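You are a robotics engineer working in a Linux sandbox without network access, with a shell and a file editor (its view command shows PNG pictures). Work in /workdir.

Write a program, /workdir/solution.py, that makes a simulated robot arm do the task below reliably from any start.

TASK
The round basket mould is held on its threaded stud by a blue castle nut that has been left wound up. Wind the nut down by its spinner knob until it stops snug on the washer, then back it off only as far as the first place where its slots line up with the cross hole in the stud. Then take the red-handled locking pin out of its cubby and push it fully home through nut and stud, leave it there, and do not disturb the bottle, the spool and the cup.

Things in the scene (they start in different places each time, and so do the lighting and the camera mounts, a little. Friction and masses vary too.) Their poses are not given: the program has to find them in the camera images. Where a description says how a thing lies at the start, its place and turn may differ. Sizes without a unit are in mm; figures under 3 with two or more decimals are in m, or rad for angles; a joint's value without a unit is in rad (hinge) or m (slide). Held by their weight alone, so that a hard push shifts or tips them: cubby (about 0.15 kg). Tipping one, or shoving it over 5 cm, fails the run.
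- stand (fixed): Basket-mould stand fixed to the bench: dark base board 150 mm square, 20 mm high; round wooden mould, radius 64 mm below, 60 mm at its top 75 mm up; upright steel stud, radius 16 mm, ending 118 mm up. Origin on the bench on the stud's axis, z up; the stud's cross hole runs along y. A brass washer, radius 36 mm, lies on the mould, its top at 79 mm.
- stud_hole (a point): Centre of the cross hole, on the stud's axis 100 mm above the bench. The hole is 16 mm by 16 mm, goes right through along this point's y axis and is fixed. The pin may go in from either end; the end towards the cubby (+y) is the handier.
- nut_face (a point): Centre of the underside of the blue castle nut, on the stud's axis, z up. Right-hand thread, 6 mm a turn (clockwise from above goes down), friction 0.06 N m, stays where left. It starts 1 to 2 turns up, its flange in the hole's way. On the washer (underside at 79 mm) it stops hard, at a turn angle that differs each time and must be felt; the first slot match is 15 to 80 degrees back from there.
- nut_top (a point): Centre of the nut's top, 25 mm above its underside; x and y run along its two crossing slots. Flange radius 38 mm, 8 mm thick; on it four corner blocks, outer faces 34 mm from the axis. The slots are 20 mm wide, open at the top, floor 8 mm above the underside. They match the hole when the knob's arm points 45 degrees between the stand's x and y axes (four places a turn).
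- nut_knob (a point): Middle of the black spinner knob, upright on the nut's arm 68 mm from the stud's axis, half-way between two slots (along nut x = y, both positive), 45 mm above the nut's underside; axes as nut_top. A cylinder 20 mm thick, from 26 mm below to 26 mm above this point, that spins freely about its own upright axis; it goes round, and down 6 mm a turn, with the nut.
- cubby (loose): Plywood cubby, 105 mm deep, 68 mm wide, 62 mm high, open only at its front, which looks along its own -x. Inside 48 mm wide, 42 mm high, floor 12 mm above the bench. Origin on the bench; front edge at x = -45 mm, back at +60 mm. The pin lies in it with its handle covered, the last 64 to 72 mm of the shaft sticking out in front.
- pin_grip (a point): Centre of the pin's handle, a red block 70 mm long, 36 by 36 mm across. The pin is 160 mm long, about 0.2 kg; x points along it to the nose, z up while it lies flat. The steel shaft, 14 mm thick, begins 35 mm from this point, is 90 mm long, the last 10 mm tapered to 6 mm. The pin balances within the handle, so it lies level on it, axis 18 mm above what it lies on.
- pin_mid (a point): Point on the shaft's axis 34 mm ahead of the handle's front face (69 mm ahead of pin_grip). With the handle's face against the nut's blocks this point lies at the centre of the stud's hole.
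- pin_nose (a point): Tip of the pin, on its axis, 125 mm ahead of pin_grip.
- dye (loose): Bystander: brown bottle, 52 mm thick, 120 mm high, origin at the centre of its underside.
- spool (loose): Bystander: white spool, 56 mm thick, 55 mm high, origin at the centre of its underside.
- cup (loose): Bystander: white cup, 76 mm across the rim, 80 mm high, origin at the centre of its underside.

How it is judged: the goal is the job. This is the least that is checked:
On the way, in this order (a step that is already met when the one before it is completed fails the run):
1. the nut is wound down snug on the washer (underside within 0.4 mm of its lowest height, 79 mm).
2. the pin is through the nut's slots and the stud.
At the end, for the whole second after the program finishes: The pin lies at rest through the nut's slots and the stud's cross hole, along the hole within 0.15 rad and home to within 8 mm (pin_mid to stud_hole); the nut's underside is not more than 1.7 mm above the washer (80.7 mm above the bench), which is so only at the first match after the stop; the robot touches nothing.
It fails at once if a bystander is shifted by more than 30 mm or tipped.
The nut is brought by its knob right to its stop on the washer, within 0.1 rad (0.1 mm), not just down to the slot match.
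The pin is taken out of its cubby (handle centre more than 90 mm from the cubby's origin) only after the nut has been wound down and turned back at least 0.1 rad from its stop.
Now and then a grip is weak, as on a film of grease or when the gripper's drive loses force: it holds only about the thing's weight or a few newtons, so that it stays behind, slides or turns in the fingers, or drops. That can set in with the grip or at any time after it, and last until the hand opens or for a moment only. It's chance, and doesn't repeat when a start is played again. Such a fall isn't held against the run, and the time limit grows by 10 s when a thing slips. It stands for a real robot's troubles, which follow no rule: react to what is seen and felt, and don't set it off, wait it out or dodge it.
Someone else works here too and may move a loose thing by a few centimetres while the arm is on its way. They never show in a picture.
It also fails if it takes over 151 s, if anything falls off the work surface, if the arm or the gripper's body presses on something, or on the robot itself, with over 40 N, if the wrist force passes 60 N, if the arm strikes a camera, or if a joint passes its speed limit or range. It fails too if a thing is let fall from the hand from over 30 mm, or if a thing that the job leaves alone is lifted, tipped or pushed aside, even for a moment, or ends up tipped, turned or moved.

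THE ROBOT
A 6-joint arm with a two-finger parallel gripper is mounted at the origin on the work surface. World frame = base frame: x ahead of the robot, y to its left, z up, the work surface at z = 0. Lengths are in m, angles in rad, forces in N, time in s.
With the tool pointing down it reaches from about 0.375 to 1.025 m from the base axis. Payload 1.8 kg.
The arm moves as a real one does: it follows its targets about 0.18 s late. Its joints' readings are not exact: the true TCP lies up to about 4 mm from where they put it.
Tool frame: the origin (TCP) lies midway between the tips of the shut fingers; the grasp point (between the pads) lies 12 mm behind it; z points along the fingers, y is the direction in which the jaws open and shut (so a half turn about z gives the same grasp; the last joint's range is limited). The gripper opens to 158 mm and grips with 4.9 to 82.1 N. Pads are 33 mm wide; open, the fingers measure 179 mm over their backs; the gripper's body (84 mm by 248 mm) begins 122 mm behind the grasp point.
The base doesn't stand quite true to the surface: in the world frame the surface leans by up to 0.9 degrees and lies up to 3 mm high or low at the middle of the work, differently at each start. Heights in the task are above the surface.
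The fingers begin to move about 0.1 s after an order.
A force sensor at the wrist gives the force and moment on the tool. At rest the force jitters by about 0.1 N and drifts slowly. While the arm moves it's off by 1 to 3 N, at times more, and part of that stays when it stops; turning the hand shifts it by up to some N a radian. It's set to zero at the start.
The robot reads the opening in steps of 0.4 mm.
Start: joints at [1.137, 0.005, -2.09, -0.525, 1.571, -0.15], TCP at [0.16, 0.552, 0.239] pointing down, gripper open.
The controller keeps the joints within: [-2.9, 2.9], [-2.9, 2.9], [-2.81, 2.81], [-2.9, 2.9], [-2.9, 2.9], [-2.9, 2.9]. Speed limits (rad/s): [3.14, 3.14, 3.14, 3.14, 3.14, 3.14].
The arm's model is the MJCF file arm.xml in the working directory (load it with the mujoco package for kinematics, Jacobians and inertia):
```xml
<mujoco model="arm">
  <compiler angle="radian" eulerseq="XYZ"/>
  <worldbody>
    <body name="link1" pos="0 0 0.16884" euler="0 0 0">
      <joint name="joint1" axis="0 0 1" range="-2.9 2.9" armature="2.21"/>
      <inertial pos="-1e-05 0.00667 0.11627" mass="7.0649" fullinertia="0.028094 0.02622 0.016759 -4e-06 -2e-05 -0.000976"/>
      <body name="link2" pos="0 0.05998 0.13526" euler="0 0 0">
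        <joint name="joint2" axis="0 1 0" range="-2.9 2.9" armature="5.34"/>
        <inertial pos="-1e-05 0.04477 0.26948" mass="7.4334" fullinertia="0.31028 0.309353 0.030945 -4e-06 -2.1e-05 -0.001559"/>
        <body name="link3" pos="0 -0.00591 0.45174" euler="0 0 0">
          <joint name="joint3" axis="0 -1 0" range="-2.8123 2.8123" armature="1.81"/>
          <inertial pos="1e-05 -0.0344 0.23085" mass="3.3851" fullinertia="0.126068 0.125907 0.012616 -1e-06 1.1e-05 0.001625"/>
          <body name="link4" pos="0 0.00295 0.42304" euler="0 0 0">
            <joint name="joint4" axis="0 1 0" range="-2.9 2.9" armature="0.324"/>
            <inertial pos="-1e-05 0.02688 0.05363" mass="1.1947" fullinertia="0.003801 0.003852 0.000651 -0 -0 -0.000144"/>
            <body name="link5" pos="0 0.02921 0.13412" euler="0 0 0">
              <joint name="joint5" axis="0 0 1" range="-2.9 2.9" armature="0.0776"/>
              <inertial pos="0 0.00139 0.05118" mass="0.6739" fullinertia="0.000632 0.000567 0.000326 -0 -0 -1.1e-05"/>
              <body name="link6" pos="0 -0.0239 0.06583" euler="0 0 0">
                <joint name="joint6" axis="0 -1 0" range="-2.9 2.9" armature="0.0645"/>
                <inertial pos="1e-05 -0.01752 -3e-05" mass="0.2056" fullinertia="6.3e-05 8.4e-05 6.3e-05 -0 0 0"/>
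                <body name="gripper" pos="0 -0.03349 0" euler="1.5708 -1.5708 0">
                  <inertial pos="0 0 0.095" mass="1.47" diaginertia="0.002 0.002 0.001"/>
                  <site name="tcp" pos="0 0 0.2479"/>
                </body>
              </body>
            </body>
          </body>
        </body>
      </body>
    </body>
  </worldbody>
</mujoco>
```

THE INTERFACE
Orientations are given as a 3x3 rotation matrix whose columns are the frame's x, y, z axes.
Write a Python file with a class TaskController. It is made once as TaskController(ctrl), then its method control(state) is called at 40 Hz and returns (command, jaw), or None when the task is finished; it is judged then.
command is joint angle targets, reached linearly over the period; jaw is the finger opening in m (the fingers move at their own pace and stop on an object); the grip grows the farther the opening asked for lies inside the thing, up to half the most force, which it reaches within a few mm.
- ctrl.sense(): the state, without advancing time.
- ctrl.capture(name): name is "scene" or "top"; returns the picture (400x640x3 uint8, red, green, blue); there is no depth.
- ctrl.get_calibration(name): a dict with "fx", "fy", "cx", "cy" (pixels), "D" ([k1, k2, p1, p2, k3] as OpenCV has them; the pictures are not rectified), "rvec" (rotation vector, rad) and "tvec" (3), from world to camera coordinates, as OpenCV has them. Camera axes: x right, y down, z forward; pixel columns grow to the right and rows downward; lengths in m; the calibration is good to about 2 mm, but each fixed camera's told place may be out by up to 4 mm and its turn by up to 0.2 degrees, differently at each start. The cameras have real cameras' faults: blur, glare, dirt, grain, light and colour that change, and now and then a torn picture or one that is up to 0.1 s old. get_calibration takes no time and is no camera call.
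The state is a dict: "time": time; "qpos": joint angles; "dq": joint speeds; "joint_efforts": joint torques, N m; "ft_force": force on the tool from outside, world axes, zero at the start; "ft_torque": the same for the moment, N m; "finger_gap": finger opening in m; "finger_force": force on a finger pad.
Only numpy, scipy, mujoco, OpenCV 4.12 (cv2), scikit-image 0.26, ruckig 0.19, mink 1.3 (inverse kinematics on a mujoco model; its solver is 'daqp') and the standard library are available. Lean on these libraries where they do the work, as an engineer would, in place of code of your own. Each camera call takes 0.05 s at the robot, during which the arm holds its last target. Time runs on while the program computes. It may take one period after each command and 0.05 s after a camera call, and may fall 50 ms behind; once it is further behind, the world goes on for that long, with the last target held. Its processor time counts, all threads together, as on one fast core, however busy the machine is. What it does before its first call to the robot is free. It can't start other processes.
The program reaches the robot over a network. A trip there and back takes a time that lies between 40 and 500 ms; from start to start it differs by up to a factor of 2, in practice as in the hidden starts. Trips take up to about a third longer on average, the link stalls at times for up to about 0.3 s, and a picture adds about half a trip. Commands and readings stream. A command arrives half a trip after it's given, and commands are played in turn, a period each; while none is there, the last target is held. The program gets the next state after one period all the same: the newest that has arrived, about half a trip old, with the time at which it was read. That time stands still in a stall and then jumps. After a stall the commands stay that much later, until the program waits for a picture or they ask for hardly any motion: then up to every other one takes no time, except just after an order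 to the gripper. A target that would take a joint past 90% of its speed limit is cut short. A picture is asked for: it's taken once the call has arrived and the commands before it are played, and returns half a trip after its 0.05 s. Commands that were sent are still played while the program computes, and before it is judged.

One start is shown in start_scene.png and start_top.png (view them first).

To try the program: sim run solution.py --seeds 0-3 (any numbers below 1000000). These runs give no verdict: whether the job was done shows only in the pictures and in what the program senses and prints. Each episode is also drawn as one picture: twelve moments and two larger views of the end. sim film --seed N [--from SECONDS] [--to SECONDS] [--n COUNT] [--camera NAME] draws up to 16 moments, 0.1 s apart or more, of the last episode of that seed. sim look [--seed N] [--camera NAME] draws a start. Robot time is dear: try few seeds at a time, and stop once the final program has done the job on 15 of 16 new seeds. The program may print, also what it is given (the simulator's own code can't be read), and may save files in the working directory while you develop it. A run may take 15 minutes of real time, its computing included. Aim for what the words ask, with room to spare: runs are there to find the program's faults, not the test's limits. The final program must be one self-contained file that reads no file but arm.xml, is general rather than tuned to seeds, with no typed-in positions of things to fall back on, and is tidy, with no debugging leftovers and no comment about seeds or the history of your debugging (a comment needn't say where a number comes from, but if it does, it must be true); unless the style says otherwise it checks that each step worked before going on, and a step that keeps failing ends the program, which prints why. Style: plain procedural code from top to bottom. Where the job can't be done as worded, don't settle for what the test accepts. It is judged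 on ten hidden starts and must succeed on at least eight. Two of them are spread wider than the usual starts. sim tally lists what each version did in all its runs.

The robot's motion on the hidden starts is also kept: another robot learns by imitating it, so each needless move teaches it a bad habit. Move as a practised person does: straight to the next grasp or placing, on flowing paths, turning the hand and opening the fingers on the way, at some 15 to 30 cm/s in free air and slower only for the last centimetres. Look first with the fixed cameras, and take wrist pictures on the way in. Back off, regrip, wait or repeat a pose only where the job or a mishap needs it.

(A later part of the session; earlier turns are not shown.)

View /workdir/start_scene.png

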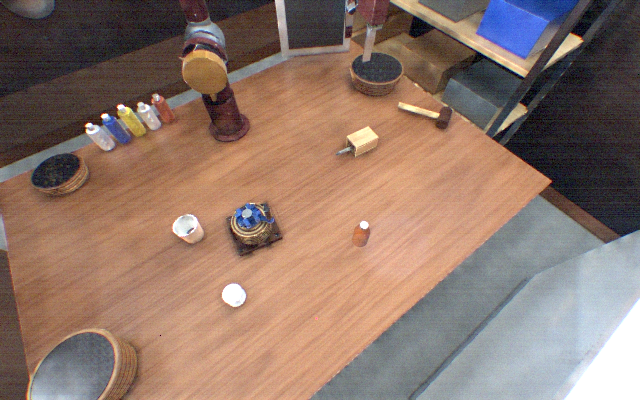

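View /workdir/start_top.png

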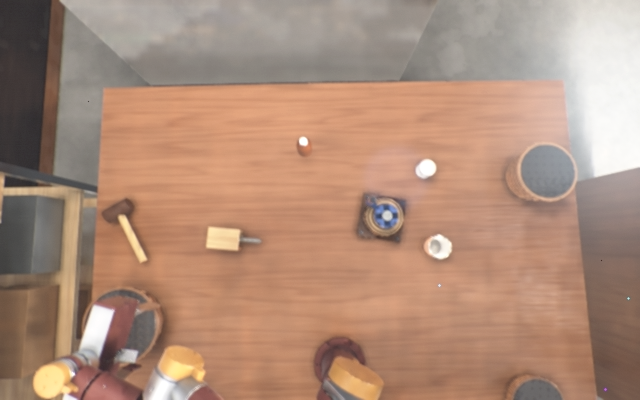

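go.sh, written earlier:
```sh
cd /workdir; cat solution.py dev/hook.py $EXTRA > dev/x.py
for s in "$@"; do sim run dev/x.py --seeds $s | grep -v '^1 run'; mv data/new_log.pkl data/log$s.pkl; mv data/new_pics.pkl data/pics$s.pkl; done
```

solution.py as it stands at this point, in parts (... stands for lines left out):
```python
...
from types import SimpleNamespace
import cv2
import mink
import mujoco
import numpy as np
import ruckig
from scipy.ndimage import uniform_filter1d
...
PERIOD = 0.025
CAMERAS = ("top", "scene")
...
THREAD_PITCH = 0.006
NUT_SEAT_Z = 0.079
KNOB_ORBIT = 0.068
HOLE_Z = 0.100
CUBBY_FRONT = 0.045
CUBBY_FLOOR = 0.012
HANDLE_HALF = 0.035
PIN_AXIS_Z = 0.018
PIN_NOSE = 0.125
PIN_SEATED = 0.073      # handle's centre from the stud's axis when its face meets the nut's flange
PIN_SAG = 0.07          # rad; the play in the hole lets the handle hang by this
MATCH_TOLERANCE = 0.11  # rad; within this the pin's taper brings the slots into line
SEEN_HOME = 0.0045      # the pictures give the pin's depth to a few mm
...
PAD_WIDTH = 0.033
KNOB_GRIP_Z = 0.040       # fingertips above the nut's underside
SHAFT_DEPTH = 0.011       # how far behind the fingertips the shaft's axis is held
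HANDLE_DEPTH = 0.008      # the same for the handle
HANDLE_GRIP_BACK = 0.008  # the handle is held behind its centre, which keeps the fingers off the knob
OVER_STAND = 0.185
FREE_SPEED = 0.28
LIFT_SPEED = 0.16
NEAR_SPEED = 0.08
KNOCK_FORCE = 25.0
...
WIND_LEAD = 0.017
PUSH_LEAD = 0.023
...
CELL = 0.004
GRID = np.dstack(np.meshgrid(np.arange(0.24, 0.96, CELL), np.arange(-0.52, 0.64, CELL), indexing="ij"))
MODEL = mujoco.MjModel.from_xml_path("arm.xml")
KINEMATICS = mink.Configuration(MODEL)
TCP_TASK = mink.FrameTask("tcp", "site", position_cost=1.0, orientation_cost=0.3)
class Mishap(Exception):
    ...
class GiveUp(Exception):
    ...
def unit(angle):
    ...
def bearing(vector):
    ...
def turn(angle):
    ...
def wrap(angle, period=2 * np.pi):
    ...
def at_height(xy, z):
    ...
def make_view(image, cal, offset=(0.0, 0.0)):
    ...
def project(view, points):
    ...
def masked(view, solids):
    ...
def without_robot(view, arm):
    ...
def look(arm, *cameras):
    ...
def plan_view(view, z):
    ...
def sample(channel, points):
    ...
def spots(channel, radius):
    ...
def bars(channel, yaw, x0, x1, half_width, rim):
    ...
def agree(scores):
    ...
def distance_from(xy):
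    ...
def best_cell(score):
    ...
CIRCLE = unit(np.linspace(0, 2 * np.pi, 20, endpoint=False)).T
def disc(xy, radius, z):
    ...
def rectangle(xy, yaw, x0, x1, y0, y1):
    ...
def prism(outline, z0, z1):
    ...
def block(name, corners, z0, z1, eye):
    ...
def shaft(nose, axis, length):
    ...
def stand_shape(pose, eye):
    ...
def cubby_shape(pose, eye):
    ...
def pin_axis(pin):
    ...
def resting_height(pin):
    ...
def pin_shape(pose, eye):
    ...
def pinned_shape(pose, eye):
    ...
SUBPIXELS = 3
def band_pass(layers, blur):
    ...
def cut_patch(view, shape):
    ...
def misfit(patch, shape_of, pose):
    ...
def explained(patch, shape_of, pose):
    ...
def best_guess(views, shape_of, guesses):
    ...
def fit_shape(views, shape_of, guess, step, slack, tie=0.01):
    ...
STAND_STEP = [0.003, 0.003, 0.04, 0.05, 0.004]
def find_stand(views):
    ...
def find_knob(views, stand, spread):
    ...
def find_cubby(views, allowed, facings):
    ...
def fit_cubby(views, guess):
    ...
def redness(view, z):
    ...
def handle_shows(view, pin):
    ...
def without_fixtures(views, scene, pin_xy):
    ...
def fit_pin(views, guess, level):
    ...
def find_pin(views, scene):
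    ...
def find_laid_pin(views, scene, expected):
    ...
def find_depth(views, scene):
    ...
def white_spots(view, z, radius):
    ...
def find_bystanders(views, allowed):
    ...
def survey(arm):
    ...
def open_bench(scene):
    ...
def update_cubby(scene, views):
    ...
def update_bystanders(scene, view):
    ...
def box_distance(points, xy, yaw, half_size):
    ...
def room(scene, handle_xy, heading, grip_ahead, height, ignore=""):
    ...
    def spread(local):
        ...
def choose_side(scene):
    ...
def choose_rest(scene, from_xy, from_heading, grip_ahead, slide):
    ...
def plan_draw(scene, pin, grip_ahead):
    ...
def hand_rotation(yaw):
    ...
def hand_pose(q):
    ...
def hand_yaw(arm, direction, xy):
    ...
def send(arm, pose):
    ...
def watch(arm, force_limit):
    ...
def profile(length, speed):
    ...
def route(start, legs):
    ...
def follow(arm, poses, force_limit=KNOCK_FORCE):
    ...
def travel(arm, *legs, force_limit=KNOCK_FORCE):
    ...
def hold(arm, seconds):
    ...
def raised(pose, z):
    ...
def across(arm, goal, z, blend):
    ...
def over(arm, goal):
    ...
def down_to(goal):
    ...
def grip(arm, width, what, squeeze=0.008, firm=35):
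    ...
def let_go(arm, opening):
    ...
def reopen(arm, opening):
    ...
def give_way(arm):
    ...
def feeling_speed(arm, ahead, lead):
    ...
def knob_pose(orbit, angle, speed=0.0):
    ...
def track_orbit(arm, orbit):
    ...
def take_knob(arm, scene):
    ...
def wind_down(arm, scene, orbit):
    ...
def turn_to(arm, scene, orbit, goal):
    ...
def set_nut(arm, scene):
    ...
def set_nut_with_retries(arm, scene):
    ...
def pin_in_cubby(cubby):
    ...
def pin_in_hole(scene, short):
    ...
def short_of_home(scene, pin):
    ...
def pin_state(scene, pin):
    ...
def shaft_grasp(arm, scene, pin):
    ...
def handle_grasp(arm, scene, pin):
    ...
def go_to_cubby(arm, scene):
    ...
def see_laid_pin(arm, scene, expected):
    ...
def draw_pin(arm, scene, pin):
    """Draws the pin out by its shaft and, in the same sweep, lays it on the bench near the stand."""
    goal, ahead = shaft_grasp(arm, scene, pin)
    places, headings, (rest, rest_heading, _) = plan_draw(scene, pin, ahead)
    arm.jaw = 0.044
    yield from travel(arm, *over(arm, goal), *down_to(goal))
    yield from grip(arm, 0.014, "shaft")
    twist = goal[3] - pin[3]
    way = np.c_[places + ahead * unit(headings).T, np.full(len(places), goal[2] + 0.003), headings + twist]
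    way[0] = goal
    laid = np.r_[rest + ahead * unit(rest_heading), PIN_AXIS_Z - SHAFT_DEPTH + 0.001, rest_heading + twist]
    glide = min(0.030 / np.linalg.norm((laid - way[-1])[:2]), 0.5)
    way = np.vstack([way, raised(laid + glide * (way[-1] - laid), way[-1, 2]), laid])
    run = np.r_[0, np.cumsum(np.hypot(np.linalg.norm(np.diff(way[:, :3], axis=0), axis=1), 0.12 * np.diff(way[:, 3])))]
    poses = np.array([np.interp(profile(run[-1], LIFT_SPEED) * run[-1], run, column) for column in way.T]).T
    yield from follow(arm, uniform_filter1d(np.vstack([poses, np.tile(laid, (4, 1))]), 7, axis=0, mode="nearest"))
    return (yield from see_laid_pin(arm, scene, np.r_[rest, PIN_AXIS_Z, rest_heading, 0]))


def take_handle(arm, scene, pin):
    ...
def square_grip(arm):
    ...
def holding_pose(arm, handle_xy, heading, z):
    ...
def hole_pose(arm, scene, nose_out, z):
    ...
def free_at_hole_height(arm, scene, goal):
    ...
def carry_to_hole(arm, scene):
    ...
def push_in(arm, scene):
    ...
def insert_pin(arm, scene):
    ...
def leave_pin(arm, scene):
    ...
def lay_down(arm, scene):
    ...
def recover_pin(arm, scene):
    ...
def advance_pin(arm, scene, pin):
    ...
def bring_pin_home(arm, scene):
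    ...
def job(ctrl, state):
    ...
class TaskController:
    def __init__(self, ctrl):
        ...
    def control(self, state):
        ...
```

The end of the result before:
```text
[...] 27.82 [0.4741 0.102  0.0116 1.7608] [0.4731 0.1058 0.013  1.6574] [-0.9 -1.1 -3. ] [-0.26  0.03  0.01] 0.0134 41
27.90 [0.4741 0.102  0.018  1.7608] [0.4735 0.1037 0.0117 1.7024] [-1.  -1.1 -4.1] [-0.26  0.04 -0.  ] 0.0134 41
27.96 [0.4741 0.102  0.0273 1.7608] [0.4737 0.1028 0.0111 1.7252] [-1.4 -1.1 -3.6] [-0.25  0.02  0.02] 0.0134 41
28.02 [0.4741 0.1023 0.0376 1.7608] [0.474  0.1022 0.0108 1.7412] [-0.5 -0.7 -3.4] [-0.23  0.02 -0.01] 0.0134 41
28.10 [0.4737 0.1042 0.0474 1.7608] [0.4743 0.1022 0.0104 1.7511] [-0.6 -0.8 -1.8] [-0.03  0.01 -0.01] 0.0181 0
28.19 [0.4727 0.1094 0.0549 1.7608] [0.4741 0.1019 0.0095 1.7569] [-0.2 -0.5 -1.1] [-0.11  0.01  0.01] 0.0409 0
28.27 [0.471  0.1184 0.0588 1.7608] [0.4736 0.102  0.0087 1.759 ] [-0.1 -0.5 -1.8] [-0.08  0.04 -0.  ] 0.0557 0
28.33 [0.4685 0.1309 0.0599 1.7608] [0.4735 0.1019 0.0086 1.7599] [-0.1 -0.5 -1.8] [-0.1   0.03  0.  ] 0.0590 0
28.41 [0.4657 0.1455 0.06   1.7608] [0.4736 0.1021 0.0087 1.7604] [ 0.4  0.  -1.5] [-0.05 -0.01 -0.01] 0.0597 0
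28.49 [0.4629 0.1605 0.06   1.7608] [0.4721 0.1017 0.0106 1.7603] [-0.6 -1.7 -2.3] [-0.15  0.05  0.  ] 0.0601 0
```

```bash
cd /workdir && python - <<'E'
exec(open('dev/ed.py').read())
rep("np.full(len(places), goal[2] + 0.003)","np.full(len(places), goal[2] + 0.004)")
done()
E
sim run solution.py --seeds 100-103; sim tally | tail -2
```

```text
seed 100: ran (56.65 s, 0.76 s of it while the program computed)
  peaks (forces smoothed over 0.04 s; joint_speed as a share of its limit): {'wrist_N': 27.1, 'joint_speed': 0.24}
  printed:
    With the pin: the grip went slack, so the pin may have turned in it; trying again.
    Done: the nut is set and the pin is home.
seed 101: ran (68.95 s, 0.82 s of it while the program computed)
  peaks (forces smoothed over 0.04 s; joint_speed as a share of its limit): {'wrist_N': 50.27, 'joint_speed': 0.41}
  printed:
    At the nut: the hand met something; trying again.
    Done: the nut is set and the pin is home.
seed 102: ran (62.6 s, 1.33 s of it while the program computed)
  peaks (forces smoothed over 0.04 s; joint_speed as a share of its limit): {'wrist_N': 52.93, 'joint_speed': 0.26}
  printed:
    At the nut: the hand met something; trying again.
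    Done: the nut is set and the pin is home.
seed 103: ran (60.4 s, 0.92 s of it while the program computed)
  peaks (forces smoothed over 0.04 s; joint_speed as a share of its limit): {'wrist_N': 29.9, 'joint_speed': 0.3}
  printed:
    Done: the nut is set and the pin is home.
seed 100 drawn, picture: /workdir/pics/film_38_100.png
seed 101 drawn, picture: /workdir/pics/film_38_101.png
seed 102 drawn, picture: /workdir/pics/film_38_102.png
seed 103 drawn, picture: /workdir/pics/film_38_103.png
4 run
version 19, dev/x.py: 1 runs, on seeds 9; peak wrist force 24 N, highest fall 2 mm, largest shift of a thing to be left alone 6 mm
version 20, solution.py as it stands: 4 runs, on seeds 100-103; peak wrist force 53 N, highest fall 3 mm, largest shift of a thing to be left alone 7 mm
```

View /workdir/pics/film_38_101.png

```bash
cd /workdir && cat dev/show.py dev/wind.py; cat > dev/stop.py <<'E'

def set_nut_with_retries(arm,scene):
    try: yield from set_nut(arm,scene)
    except Mishap as m:
        print(m); yield from give_way(arm)
    raise GiveUp('dev stop')
E
EXTRA=dev/stop.py bash dev/go.sh 101 102
```

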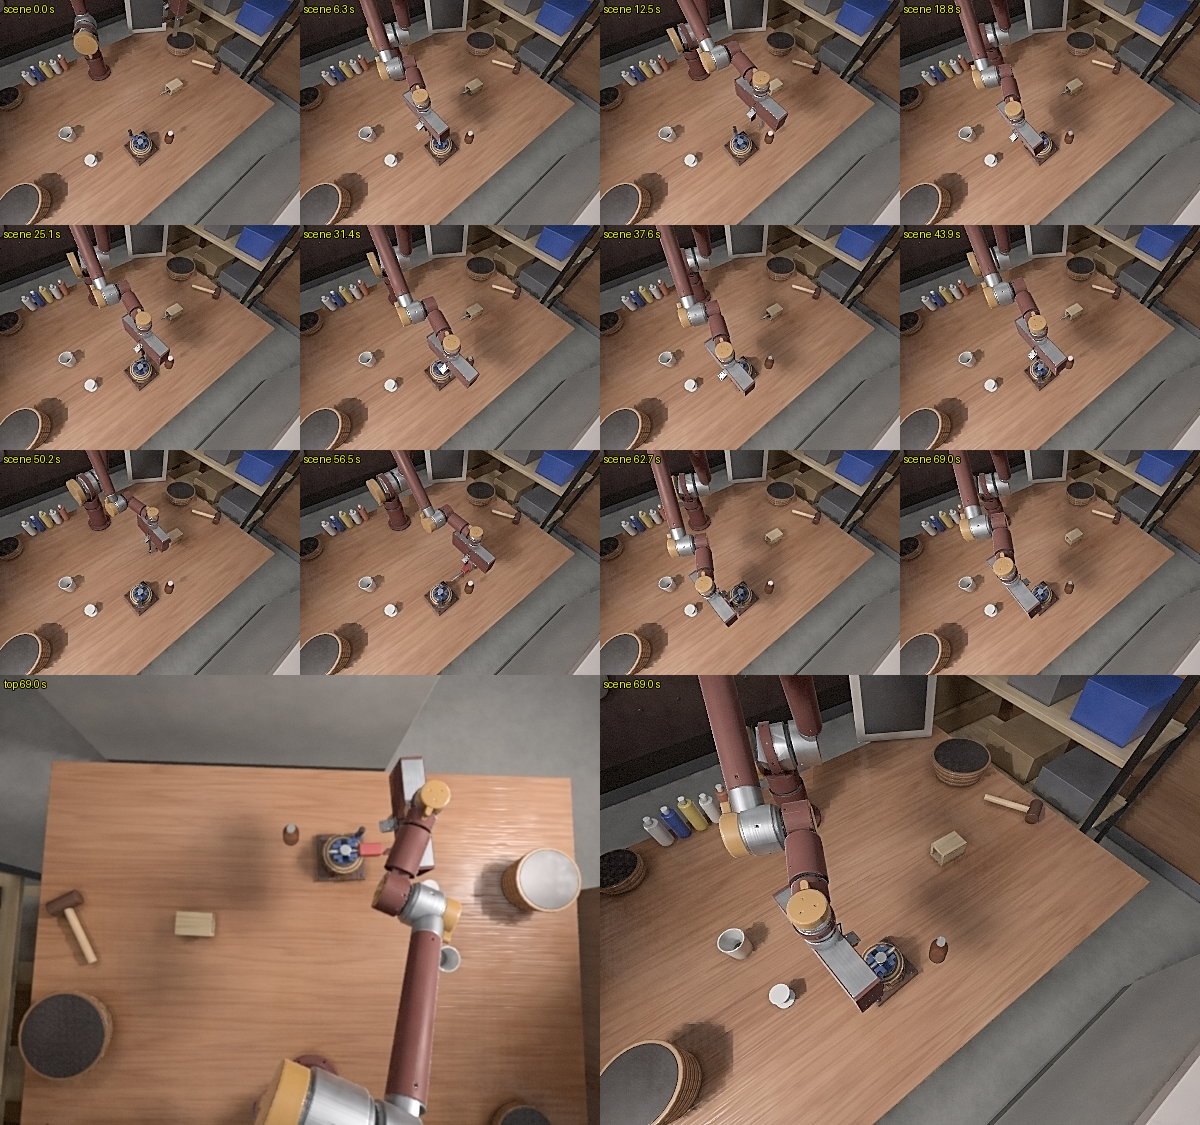

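```text
import sys; sys.path.insert(0,'dev')
from pl import *
s=sys.argv[1]; L=load(f'data/log{s}.pkl'); t=L['time']
m=(t>float(sys.argv[2]))&(t<float(sys.argv[3])) if len(sys.argv)>2 else t>0
P=L['cmd'][m][-1]
sp=np.linalg.norm(np.gradient(L['cmd'][:,:3],axis=0),axis=1)*40
plot(t[m],[('xy cmd/tcp',1e3*np.c_[L['cmd'][m,:2]-P[:2],L['tcp'][m,:2]-P[:2]]),('z',1e3*np.c_[L['cmd'][m,2],L['tcp'][m,2]]),('speed',sp[m]),('F',L['ft_force'][m]),('T',L['ft_torque'][m]),('gap, ff',np.c_[L['finger_gap'][m]*1e3,L['finger_force'][m]].clip(0,65))],'pics/p.png')
import sys; sys.path.insert(0,'dev'); sys.path.insert(0,'.')
from pl import *
from solution import *
from scipy.optimize import least_squares
s=sys.argv[1]; L=load(f'data/log{s}.pkl'); t=L['time']
i=np.flatnonzero(L['tag']=='wind_down'); m=np.arange(i[0],min(i[-1]+100,len(t)))
P=L['tcp'][m];C=L['cmd'][m]
c=least_squares(lambda c:np.linalg.norm(P[:len(i),:2]-c[:2],axis=1)-c[2],[*P[:,:2].mean(0),.068]).x; print(c)
a=np.unwrap(np.arctan2(*(P[:,:2]-c[:2]).T[::-1]));ac=np.unwrap(np.arctan2(*(C[:,:2]-c[:2]).T[::-1]))
F=L['ft_force'][m]; R=np.c_[np.cos(a),np.sin(a)];T=np.c_[-np.sin(a),np.cos(a)]
tilt=[]
for q in L['qpos'][m]:
    KINEMATICS.update(q); tilt.append(KINEMATICS.data.site('tcp').xmat[[2,5]].copy())
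plot(t[m],[('ang',np.degrees(np.c_[ac,a])),('lead',((a-ac)*68).clip(-20,20)),('r',1e3*np.c_[np.linalg.norm(C[:,:2]-c[:2],axis=1),np.linalg.norm(P[:,:2]-c[:2],axis=1)]),('z-helix',1e3*np.c_[C[:,2]-.006*ac/2/np.pi,P[:,2]-.006*a/2/np.pi]),('Fr Ft Fz',np.c_[(F[:,:2]*R).sum(1),(F[:,:2]*T).sum(1),F[:,2]]),('ff',L['finger_force'][m])],'pics/p.png')
seed 101: ran (10.75 s, 0.4 s of it while the program computed)
  peaks (forces smoothed over 0.04 s; joint_speed as a share of its limit): {'wrist_N': 50.62, 'joint_speed': 0.24}
  printed:
          find_stand (array([ 0.6909, -0.0822,  0.0723,  3.4444,  0.0902]), array([0.7489, 0.6403], dtype=float32)) cpu 0.30
          find_cubby (array([ 0.4705,  0.3463,  4.6824,  0.1145, -0.0029, -0.0051]), np.float32(0.75956637)) cpu 0.41
      0.0-  6.7 take_knob peak 11 
    the hand met something
    Stopped: dev stop.
    slack: [] [] 0
seed 101 drawn, picture: /workdir/pics/film_39_101.png
seed 102: ran (11.63 s, 0.56 s of it while the program computed)
  peaks (forces smoothed over 0.04 s; joint_speed as a share of its limit): {'wrist_N': 54.37, 'joint_speed': 0.25}
  printed:
          find_stand (array([ 0.6022, -0.2118, -0.1384,  3.4937,  0.0894]), array([0.656, 0.434], dtype=float32)) cpu 0.25
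          find_cubby (array([ 0.4637,  0.3918,  4.8717,  0.1133, -0.002 ,  0.0078]), np.float32(0.8444999)) cpu 0.36
      0.0-  6.7 take_knob peak 6 
    the hand met something
    Stopped: dev stop.
    slack: [] [] 0
seed 102 drawn, picture: /workdir/pics/film_40_102.png
```

```bash
cd /workdir && python dev/wind.py 101 && cp pics/p.png pics/p2.png && python dev/wind.py 102 && python - <<'E'
import cv2,numpy as np
a,b=cv2.imread('pics/p2.png'),cv2.imread('pics/p.png'); cv2.imwrite('pics/p.png',np.hstack([a,b]))
import pickle
np.set_printoptions(precision=4,suppress=True,linewidth=200)
for s in (101,102):
  L=pickle.load(open(f'data/log{s}.pkl','rb'))
  for l in L[::4]:
    if 6<l['time']<10: print('%.2f'%l['time'],l['cmd'],l['tcp'],l['ft_force'].round(1),l['ft_torque'].round(2),'%.4f %.0f'%(l['finger_gap'],l['finger_force']))
E
```

View /workdir/pics/p.png

```text
[ 0.6831288  -0.07632562  0.06374989]
[ 0.5951411  -0.20517088  0.06479821]
6.05 [ 0.626  -0.1025  0.1302  1.6431] [ 0.6266 -0.1022  0.1473  1.6437] [-1.3  0.1 -1. ] [-0.09  0.05  0.01] 0.0521 0
6.15 [ 0.626  -0.1025  0.1302  1.6431] [ 0.6264 -0.1023  0.1394  1.6436] [-0.7 -0.6  0.2] [-0.08  0.02  0.01] 0.0521 0
6.20 [ 0.626  -0.1025  0.1302  1.6431] [ 0.6262 -0.1023  0.1362  1.6435] [-0.9 -0.3 -1.7] [-0.09  0.03  0.02] 0.0521 0
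6.30 [ 0.626  -0.1025  0.1302  1.6431] [ 0.6258 -0.1023  0.1321  1.6433] [-0.1  0.5 -1.6] [-0.09  0.05  0.01] 0.0521 0
6.42 [ 0.626  -0.1025  0.1302  1.6431] [ 0.6264 -0.1025  0.1312  1.6432] [-0.  -0.6 -1. ] [-0.08  0.03  0.02] 0.0438 0
6.52 [ 0.626  -0.1025  0.1302  1.6431] [ 0.6254 -0.104   0.1308  1.6433] [-8.5 -3.2  1.5] [-0.59  2.07  0.02] 0.0243 3
6.62 [ 0.626  -0.1025  0.1302  1.6431] [ 0.6257 -0.1038  0.1307  1.6419] [-3.5 -0.6  1.4] [-0.18  1.01 -0.03] 0.0203 2
6.70 [ 0.6254 -0.1024  0.1306  1.6431] [ 0.6258 -0.1038  0.1308  1.6422] [-3.2 -0.8  1.2] [-0.27  0.85 -0.01] 0.0199 11
6.84 [ 0.6249 -0.1012  0.1306  1.6431] [ 0.6257 -0.1038  0.1306  1.6421] [-3.7 -1.2  3. ] [-0.35  0.89 -0.03] 0.0199 13
6.96 [ 0.6242 -0.0987  0.1306  1.6431] [ 0.6257 -0.1038  0.1305  1.6421] [-4.8 -1.8  3.4] [-0.46  1.17 -0.04] 0.0199 13
7.06 [ 0.6233 -0.0951  0.1305  1.6431] [ 0.6257 -0.1039  0.1305  1.6419] [-5.4 -1.8  4.1] [-0.5   1.32 -0.05] 0.0199 13
7.15 [ 0.6225 -0.0902  0.1305  1.6431] [ 0.6257 -0.1039  0.1305  1.6418] [-5.5 -1.9  4.1] [-0.49  1.32 -0.02] 0.0199 13
7.24 [ 0.6219 -0.084   0.1304  1.6431] [ 0.6257 -0.1039  0.1305  1.6419] [-5.4 -2.   4.2] [-0.51  1.32 -0.02] 0.0199 13
7.34 [ 0.622  -0.0766  0.1303  1.6431] [ 0.6256 -0.1038  0.1304  1.6419] [-4.8 -1.9  4.7] [-0.58  1.03 -0.01] 0.0199 13
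7.43 [ 0.6231 -0.0681  0.1301  1.6431] [ 0.6254 -0.1037  0.1301  1.6418] [-3.7 -2.7  5.5] [-0.73  0.68 -0.01] 0.0199 14
7.53 [ 0.6256 -0.0586  0.13    1.6431] [ 0.625  -0.103   0.1298  1.6394] [-3.8 -3.6  8.1] [-0.85  0.73 -0.01] 0.0199 14
7.64 [ 0.63   -0.0485  0.1299  1.6431] [ 0.6238 -0.0999  0.1297  1.6381] [-6.7 -3.6 10. ] [-1.    1.36 -0.04] 0.0199 14
7.72 [ 0.636  -0.0387  0.1297  1.6431] [ 0.6226 -0.0967  0.1296  1.637 ] [-9.3 -3.5 11.2] [-1.18  2.1  -0.08] 0.0199 14
7.83 [ 0.6433 -0.0297  0.1296  1.6431] [ 0.6213 -0.0915  0.1293  1.6358] [-13.7  -5.1  15.5] [-1.37  3.57 -0.15] 0.0199 15
7.95 [ 0.6515 -0.0214  0.1294  1.6431] [ 0.6199 -0.0837  0.1286  1.6343] [-26.9  -4.6  23.7] [-1.4   6.51 -0.3 ] 0.0199 18
8.03 [ 0.6609 -0.0147  0.1292  1.6431] [ 0.6195 -0.0776  0.128   1.6334] [-34.6  -3.   30.8] [-1.06  9.09 -0.41] 0.0199 20
8.12 [ 0.6158 -0.0682  0.1307  1.6431] [ 0.6206 -0.0636  0.1274  1.6357] [-36.2   3.4  32.5] [ 0.78  9.39 -0.29] 0.0199 21
8.22 [ 0.6158 -0.0682  0.1307  1.6431] [ 0.6265 -0.0476  0.1282  1.6426] [-14.3   7.9  14.3] [ 1.85  3.84 -0.  ] 0.0199 13
8.32 [ 0.6158 -0.0682  0.1307  1.6431] [ 0.6319 -0.0387  0.1282  1.6425] [-12.8   7.   12.9] [1.98 3.62 0.  ] 0.0199 13
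8.43 [ 0.6158 -0.0682  0.1307  1.6431] [ 0.6393 -0.03    0.1284  1.643 ] [-8.9  8.4  8.9] [1.84 2.59 0.03] 0.0199 13
8.48 [ 0.6158 -0.0682  0.1307  1.6431] [ 0.6442 -0.0256  0.1285  1.6434] [-6.3  4.9  5.6] [1.39 1.73 0.03] 0.0199 12
8.58 [ 0.6158 -0.0682  0.1307  1.6431] [ 0.653  -0.0193  0.1285  1.6428] [-5.   3.8  4.3] [0.91 1.07 0.02] 0.0199 12
8.72 [ 0.6158 -0.0682  0.1307  1.6431] [ 0.6435 -0.0273  0.1283  1.6506] [-10.4  13.9  14.2] [3.81 2.55 0.05] 0.0199 13
8.84 [ 0.6158 -0.0682  0.1307  1.6431] [ 0.6251 -0.0526  0.1285  1.6463] [-5.1  0.9  7.1] [0.64 1.1  0.02] 0.0199 13
8.84 [ 0.6158 -0.0682  0.1307  1.6431] [ 0.6251 -0.0526  0.1285  1.6463] [-5.1  0.9  7.1] [0.64 1.1  0.02] 0.0199 13
6.02 [ 0.5384 -0.2352  0.1294  1.4324] [ 0.5389 -0.2351  0.1405  1.4328] [-0.2  0.4 -0.2] [-0.04  0.01  0.01] 0.0521 0
6.17 [ 0.5384 -0.2352  0.1294  1.4324] [ 0.5383 -0.235   0.132   1.4325] [-0.7 -0.6 -0.3] [-0.03  0.03  0.01] 0.0521 0
6.28 [ 0.5384 -0.2352  0.1294  1.4324] [ 0.5386 -0.2353  0.1305  1.4325] [-0.2  0.2 -0.3] [-0.05  0.   -0.01] 0.0507 0
6.37 [ 0.5384 -0.2352  0.1294  1.4324] [ 0.5389 -0.2354  0.1303  1.4324] [0.3 0.1 0.1] [-0.02  0.01 -0.  ] 0.0311 0
6.43 [ 0.5384 -0.2352  0.1294  1.4324] [ 0.5378 -0.2362  0.13    1.4315] [-2.9 -0.7  1.3] [-0.01  0.69 -0.01] 0.0224 1
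6.48 [ 0.5384 -0.2352  0.1294  1.4324] [ 0.5381 -0.2359  0.1299  1.432 ] [-1.7 -0.4  1.2] [-0.04  0.48 -0.02] 0.0206 1
6.48 [ 0.5384 -0.2352  0.1294  1.4324] [ 0.5381 -0.2359  0.1299  1.432 ] [-1.7 -0.4  1.2] [-0.04  0.48 -0.02] 0.0206 1
6.74 [ 0.538  -0.2351  0.1299  1.4324] [ 0.5383 -0.2361  0.1298  1.4319] [-2.1 -0.2  2. ] [-0.04  0.52 -0.03] 0.0199 12
6.88 [ 0.5375 -0.2339  0.1299  1.4324] [ 0.5384 -0.2361  0.1298  1.4318] [-2.3 -0.3  2.5] [-0.1   0.66 -0.03] 0.0199 12
6.92 [ 0.5367 -0.2315  0.1298  1.4324] [ 0.5384 -0.2361  0.1298  1.4318] [-2.5 -0.1  2.7] [-0.11  0.71 -0.03] 0.0199 12
7.07 [ 0.5357 -0.2279  0.1298  1.4324] [ 0.5383 -0.2361  0.1298  1.4317] [-2.7 -0.4  2.8] [-0.21  0.75 -0.03] 0.0199 12
7.15 [ 0.5346 -0.223   0.1297  1.4324] [ 0.5383 -0.236   0.1297  1.4317] [-2.4 -0.9  3.4] [-0.28  0.71 -0.02] 0.0199 12
7.25 [ 0.5337 -0.2169  0.1296  1.4324] [ 0.5382 -0.236   0.1297  1.4316] [-2.1 -1.4  3.8] [-0.43  0.57 -0.03] 0.0199 12
7.38 [ 0.5334 -0.2095  0.1295  1.4324] [ 0.5378 -0.2356  0.1294  1.4316] [-1.5 -1.8  6.6] [-0.58  0.33 -0.01] 0.0199 12
7.47 [ 0.534  -0.2009  0.1294  1.4324] [ 0.5372 -0.2347  0.1292  1.4314] [-0.6 -1.7  6.4] [-0.51  0.08 -0.  ] 0.0199 12
7.52 [ 0.536  -0.1911  0.1293  1.4324] [ 0.5368 -0.2339  0.1291  1.4301] [-0.7 -1.1  6.8] [-0.48 -0.01 -0.  ] 0.0199 12
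7.60 [ 0.5398 -0.1807  0.1291  1.4324] [ 0.5357 -0.2314  0.1291  1.429 ] [-0.5 -2.5  7. ] [-0.51  0.13 -0.01] 0.0199 12
7.75 [ 0.5452 -0.1703  0.1289  1.4324] [ 0.5335 -0.2251  0.129   1.4274] [-3.7 -1.6  8.1] [-0.77  0.88 -0.05] 0.0199 12
7.88 [ 0.5517 -0.1602  0.1288  1.4324] [ 0.5317 -0.2178  0.1287  1.4258] [-7.6 -2.2 11.9] [-0.94  2.23 -0.1 ] 0.0199 12
7.95 [ 0.5596 -0.1515  0.1286  1.4324] [ 0.5309 -0.2127  0.1285  1.4249] [-12.1  -1.8  16. ] [-0.91  3.25 -0.16] 0.0199 13
8.07 [ 0.5687 -0.1445  0.1285  1.4324] [ 0.5304 -0.2036  0.1277  1.4233] [-21.5  -1.5  21.4] [-0.56  5.82 -0.31] 0.0199 15
8.16 [ 0.5787 -0.1394  0.1283  1.4324] [ 0.531  -0.1954  0.1269  1.4219] [-33.3   2.2  33.3] [ 0.39  9.15 -0.54] 0.0199 19
8.26 [ 0.5285 -0.1894  0.1301  1.4324] [ 0.5355 -0.1813  0.1263  1.4237] [-31.4   7.9  32.6] [ 2.17  8.6  -0.27] 0.0199 18
8.37 [ 0.5285 -0.1894  0.1301  1.4324] [ 0.5469 -0.1653  0.1274  1.4288] [-2.8 -0.4  5.7] [-0.09  0.78 -0.  ] 0.0199 12
8.47 [ 0.5285 -0.1894  0.1301  1.4324] [ 0.5557 -0.157   0.1277  1.4285] [ 3.  -4.  -1.7] [-1.16 -0.58  0.01] 0.0199 12
8.57 [ 0.5285 -0.1894  0.1301  1.4324] [ 0.5642 -0.1514  0.1276  1.4279] [ 1.9 -5.5 -4.3] [-1.5  -0.43  0.02] 0.0199 12
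8.66 [ 0.5285 -0.1894  0.1301  1.4324] [ 0.5716 -0.1479  0.1279  1.4335] [11.3 -0.6 -4.8] [-1.41 -1.6   0.  ] 0.0199 12
8.73 [ 0.5285 -0.1894  0.1301  1.4324] [ 0.5602 -0.1551  0.1279  1.438 ] [-6.7 11.6 14.4] [3.71 2.03 0.04] 0.0199 11
8.88 [ 0.5285 -0.1894  0.1301  1.4324] [ 0.5382 -0.1777  0.128   1.4357] [ 0.7 -1.6  0.4] [-0.44 -0.56  0.  ] 0.0199 13
8.97 [ 0.5285 -0.1894  0.1301  1.4324] [ 0.5354 -0.1826  0.1287  1.4361] [ 14.   -6.2 -12.1] [-1.6  -3.85  0.01] 0.0199 13
9.07 [ 0.5285 -0.1894  0.1301  1.4324] [ 0.5344 -0.1844  0.1288  1.436 ] [ 18.   -7.3 -15.8] [-1.84 -4.76  0.01] 0.0199 13
9.17 [ 0.5361 -0.1854  0.1272  1.4324] [ 0.5341 -0.185   0.1288  1.4364] [ 19.4  -7.2 -16.9] [-1.94 -5.07  0.01] 0.0199 13
9.24 [ 0.5361 -0.1854  0.1272  1.4324] [ 0.534  -0.1851  0.1288  1.4366] [ 19.8  -7.3 -17.6] [-1.93 -5.19  0.01] 0.0199 13
9.35 [ 0.5361 -0.1854  0.1272  1.4324] [ 0.534  -0.1852  0.1288  1.4367] [ 20.2  -7.2 -17.1] [-1.96 -5.21  0.01] 0.0199 13
9.47 [ 0.5361 -0.1854  0.1272  1.4324] [ 0.534  -0.1852  0.1288  1.4368] [ 20.2  -7.  -17.6] [-1.95 -5.25 -0.  ] 0.0199 13
9.57 [ 0.5361 -0.1854  0.1272  1.4324] [ 0.534  -0.1852  0.1288  1.4368] [ 18.9  -6.6 -16.8] [-1.82 -4.93  0.02] 0.0199 13
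9.67 [ 0.5361 -0.1854  0.1272  1.4324] [ 0.5341 -0.1851  0.1278  1.4339] [ 6.  -2.  -0.6] [-0.63 -1.55  0.01] 0.0199 12
9.75 [ 0.5361 -0.1854  0.1272  1.4324] [ 0.5343 -0.1852  0.1275  1.4324] [-1.5  1.   7.3] [ 0.1   0.36 -0.01] 0.0199 12
9.88 [ 0.5361 -0.1854  0.1272  1.4324] [ 0.5344 -0.1852  0.1273  1.4316] [-5.6  2.  11.5] [ 0.5   1.47 -0.01] 0.0199 12
9.93 [ 0.5361 -0.1854  0.1272  1.4324] [ 0.5344 -0.1852  0.1273  1.4315] [-6.   2.4 11.6] [ 0.55  1.64 -0.01] 0.0199 12
```

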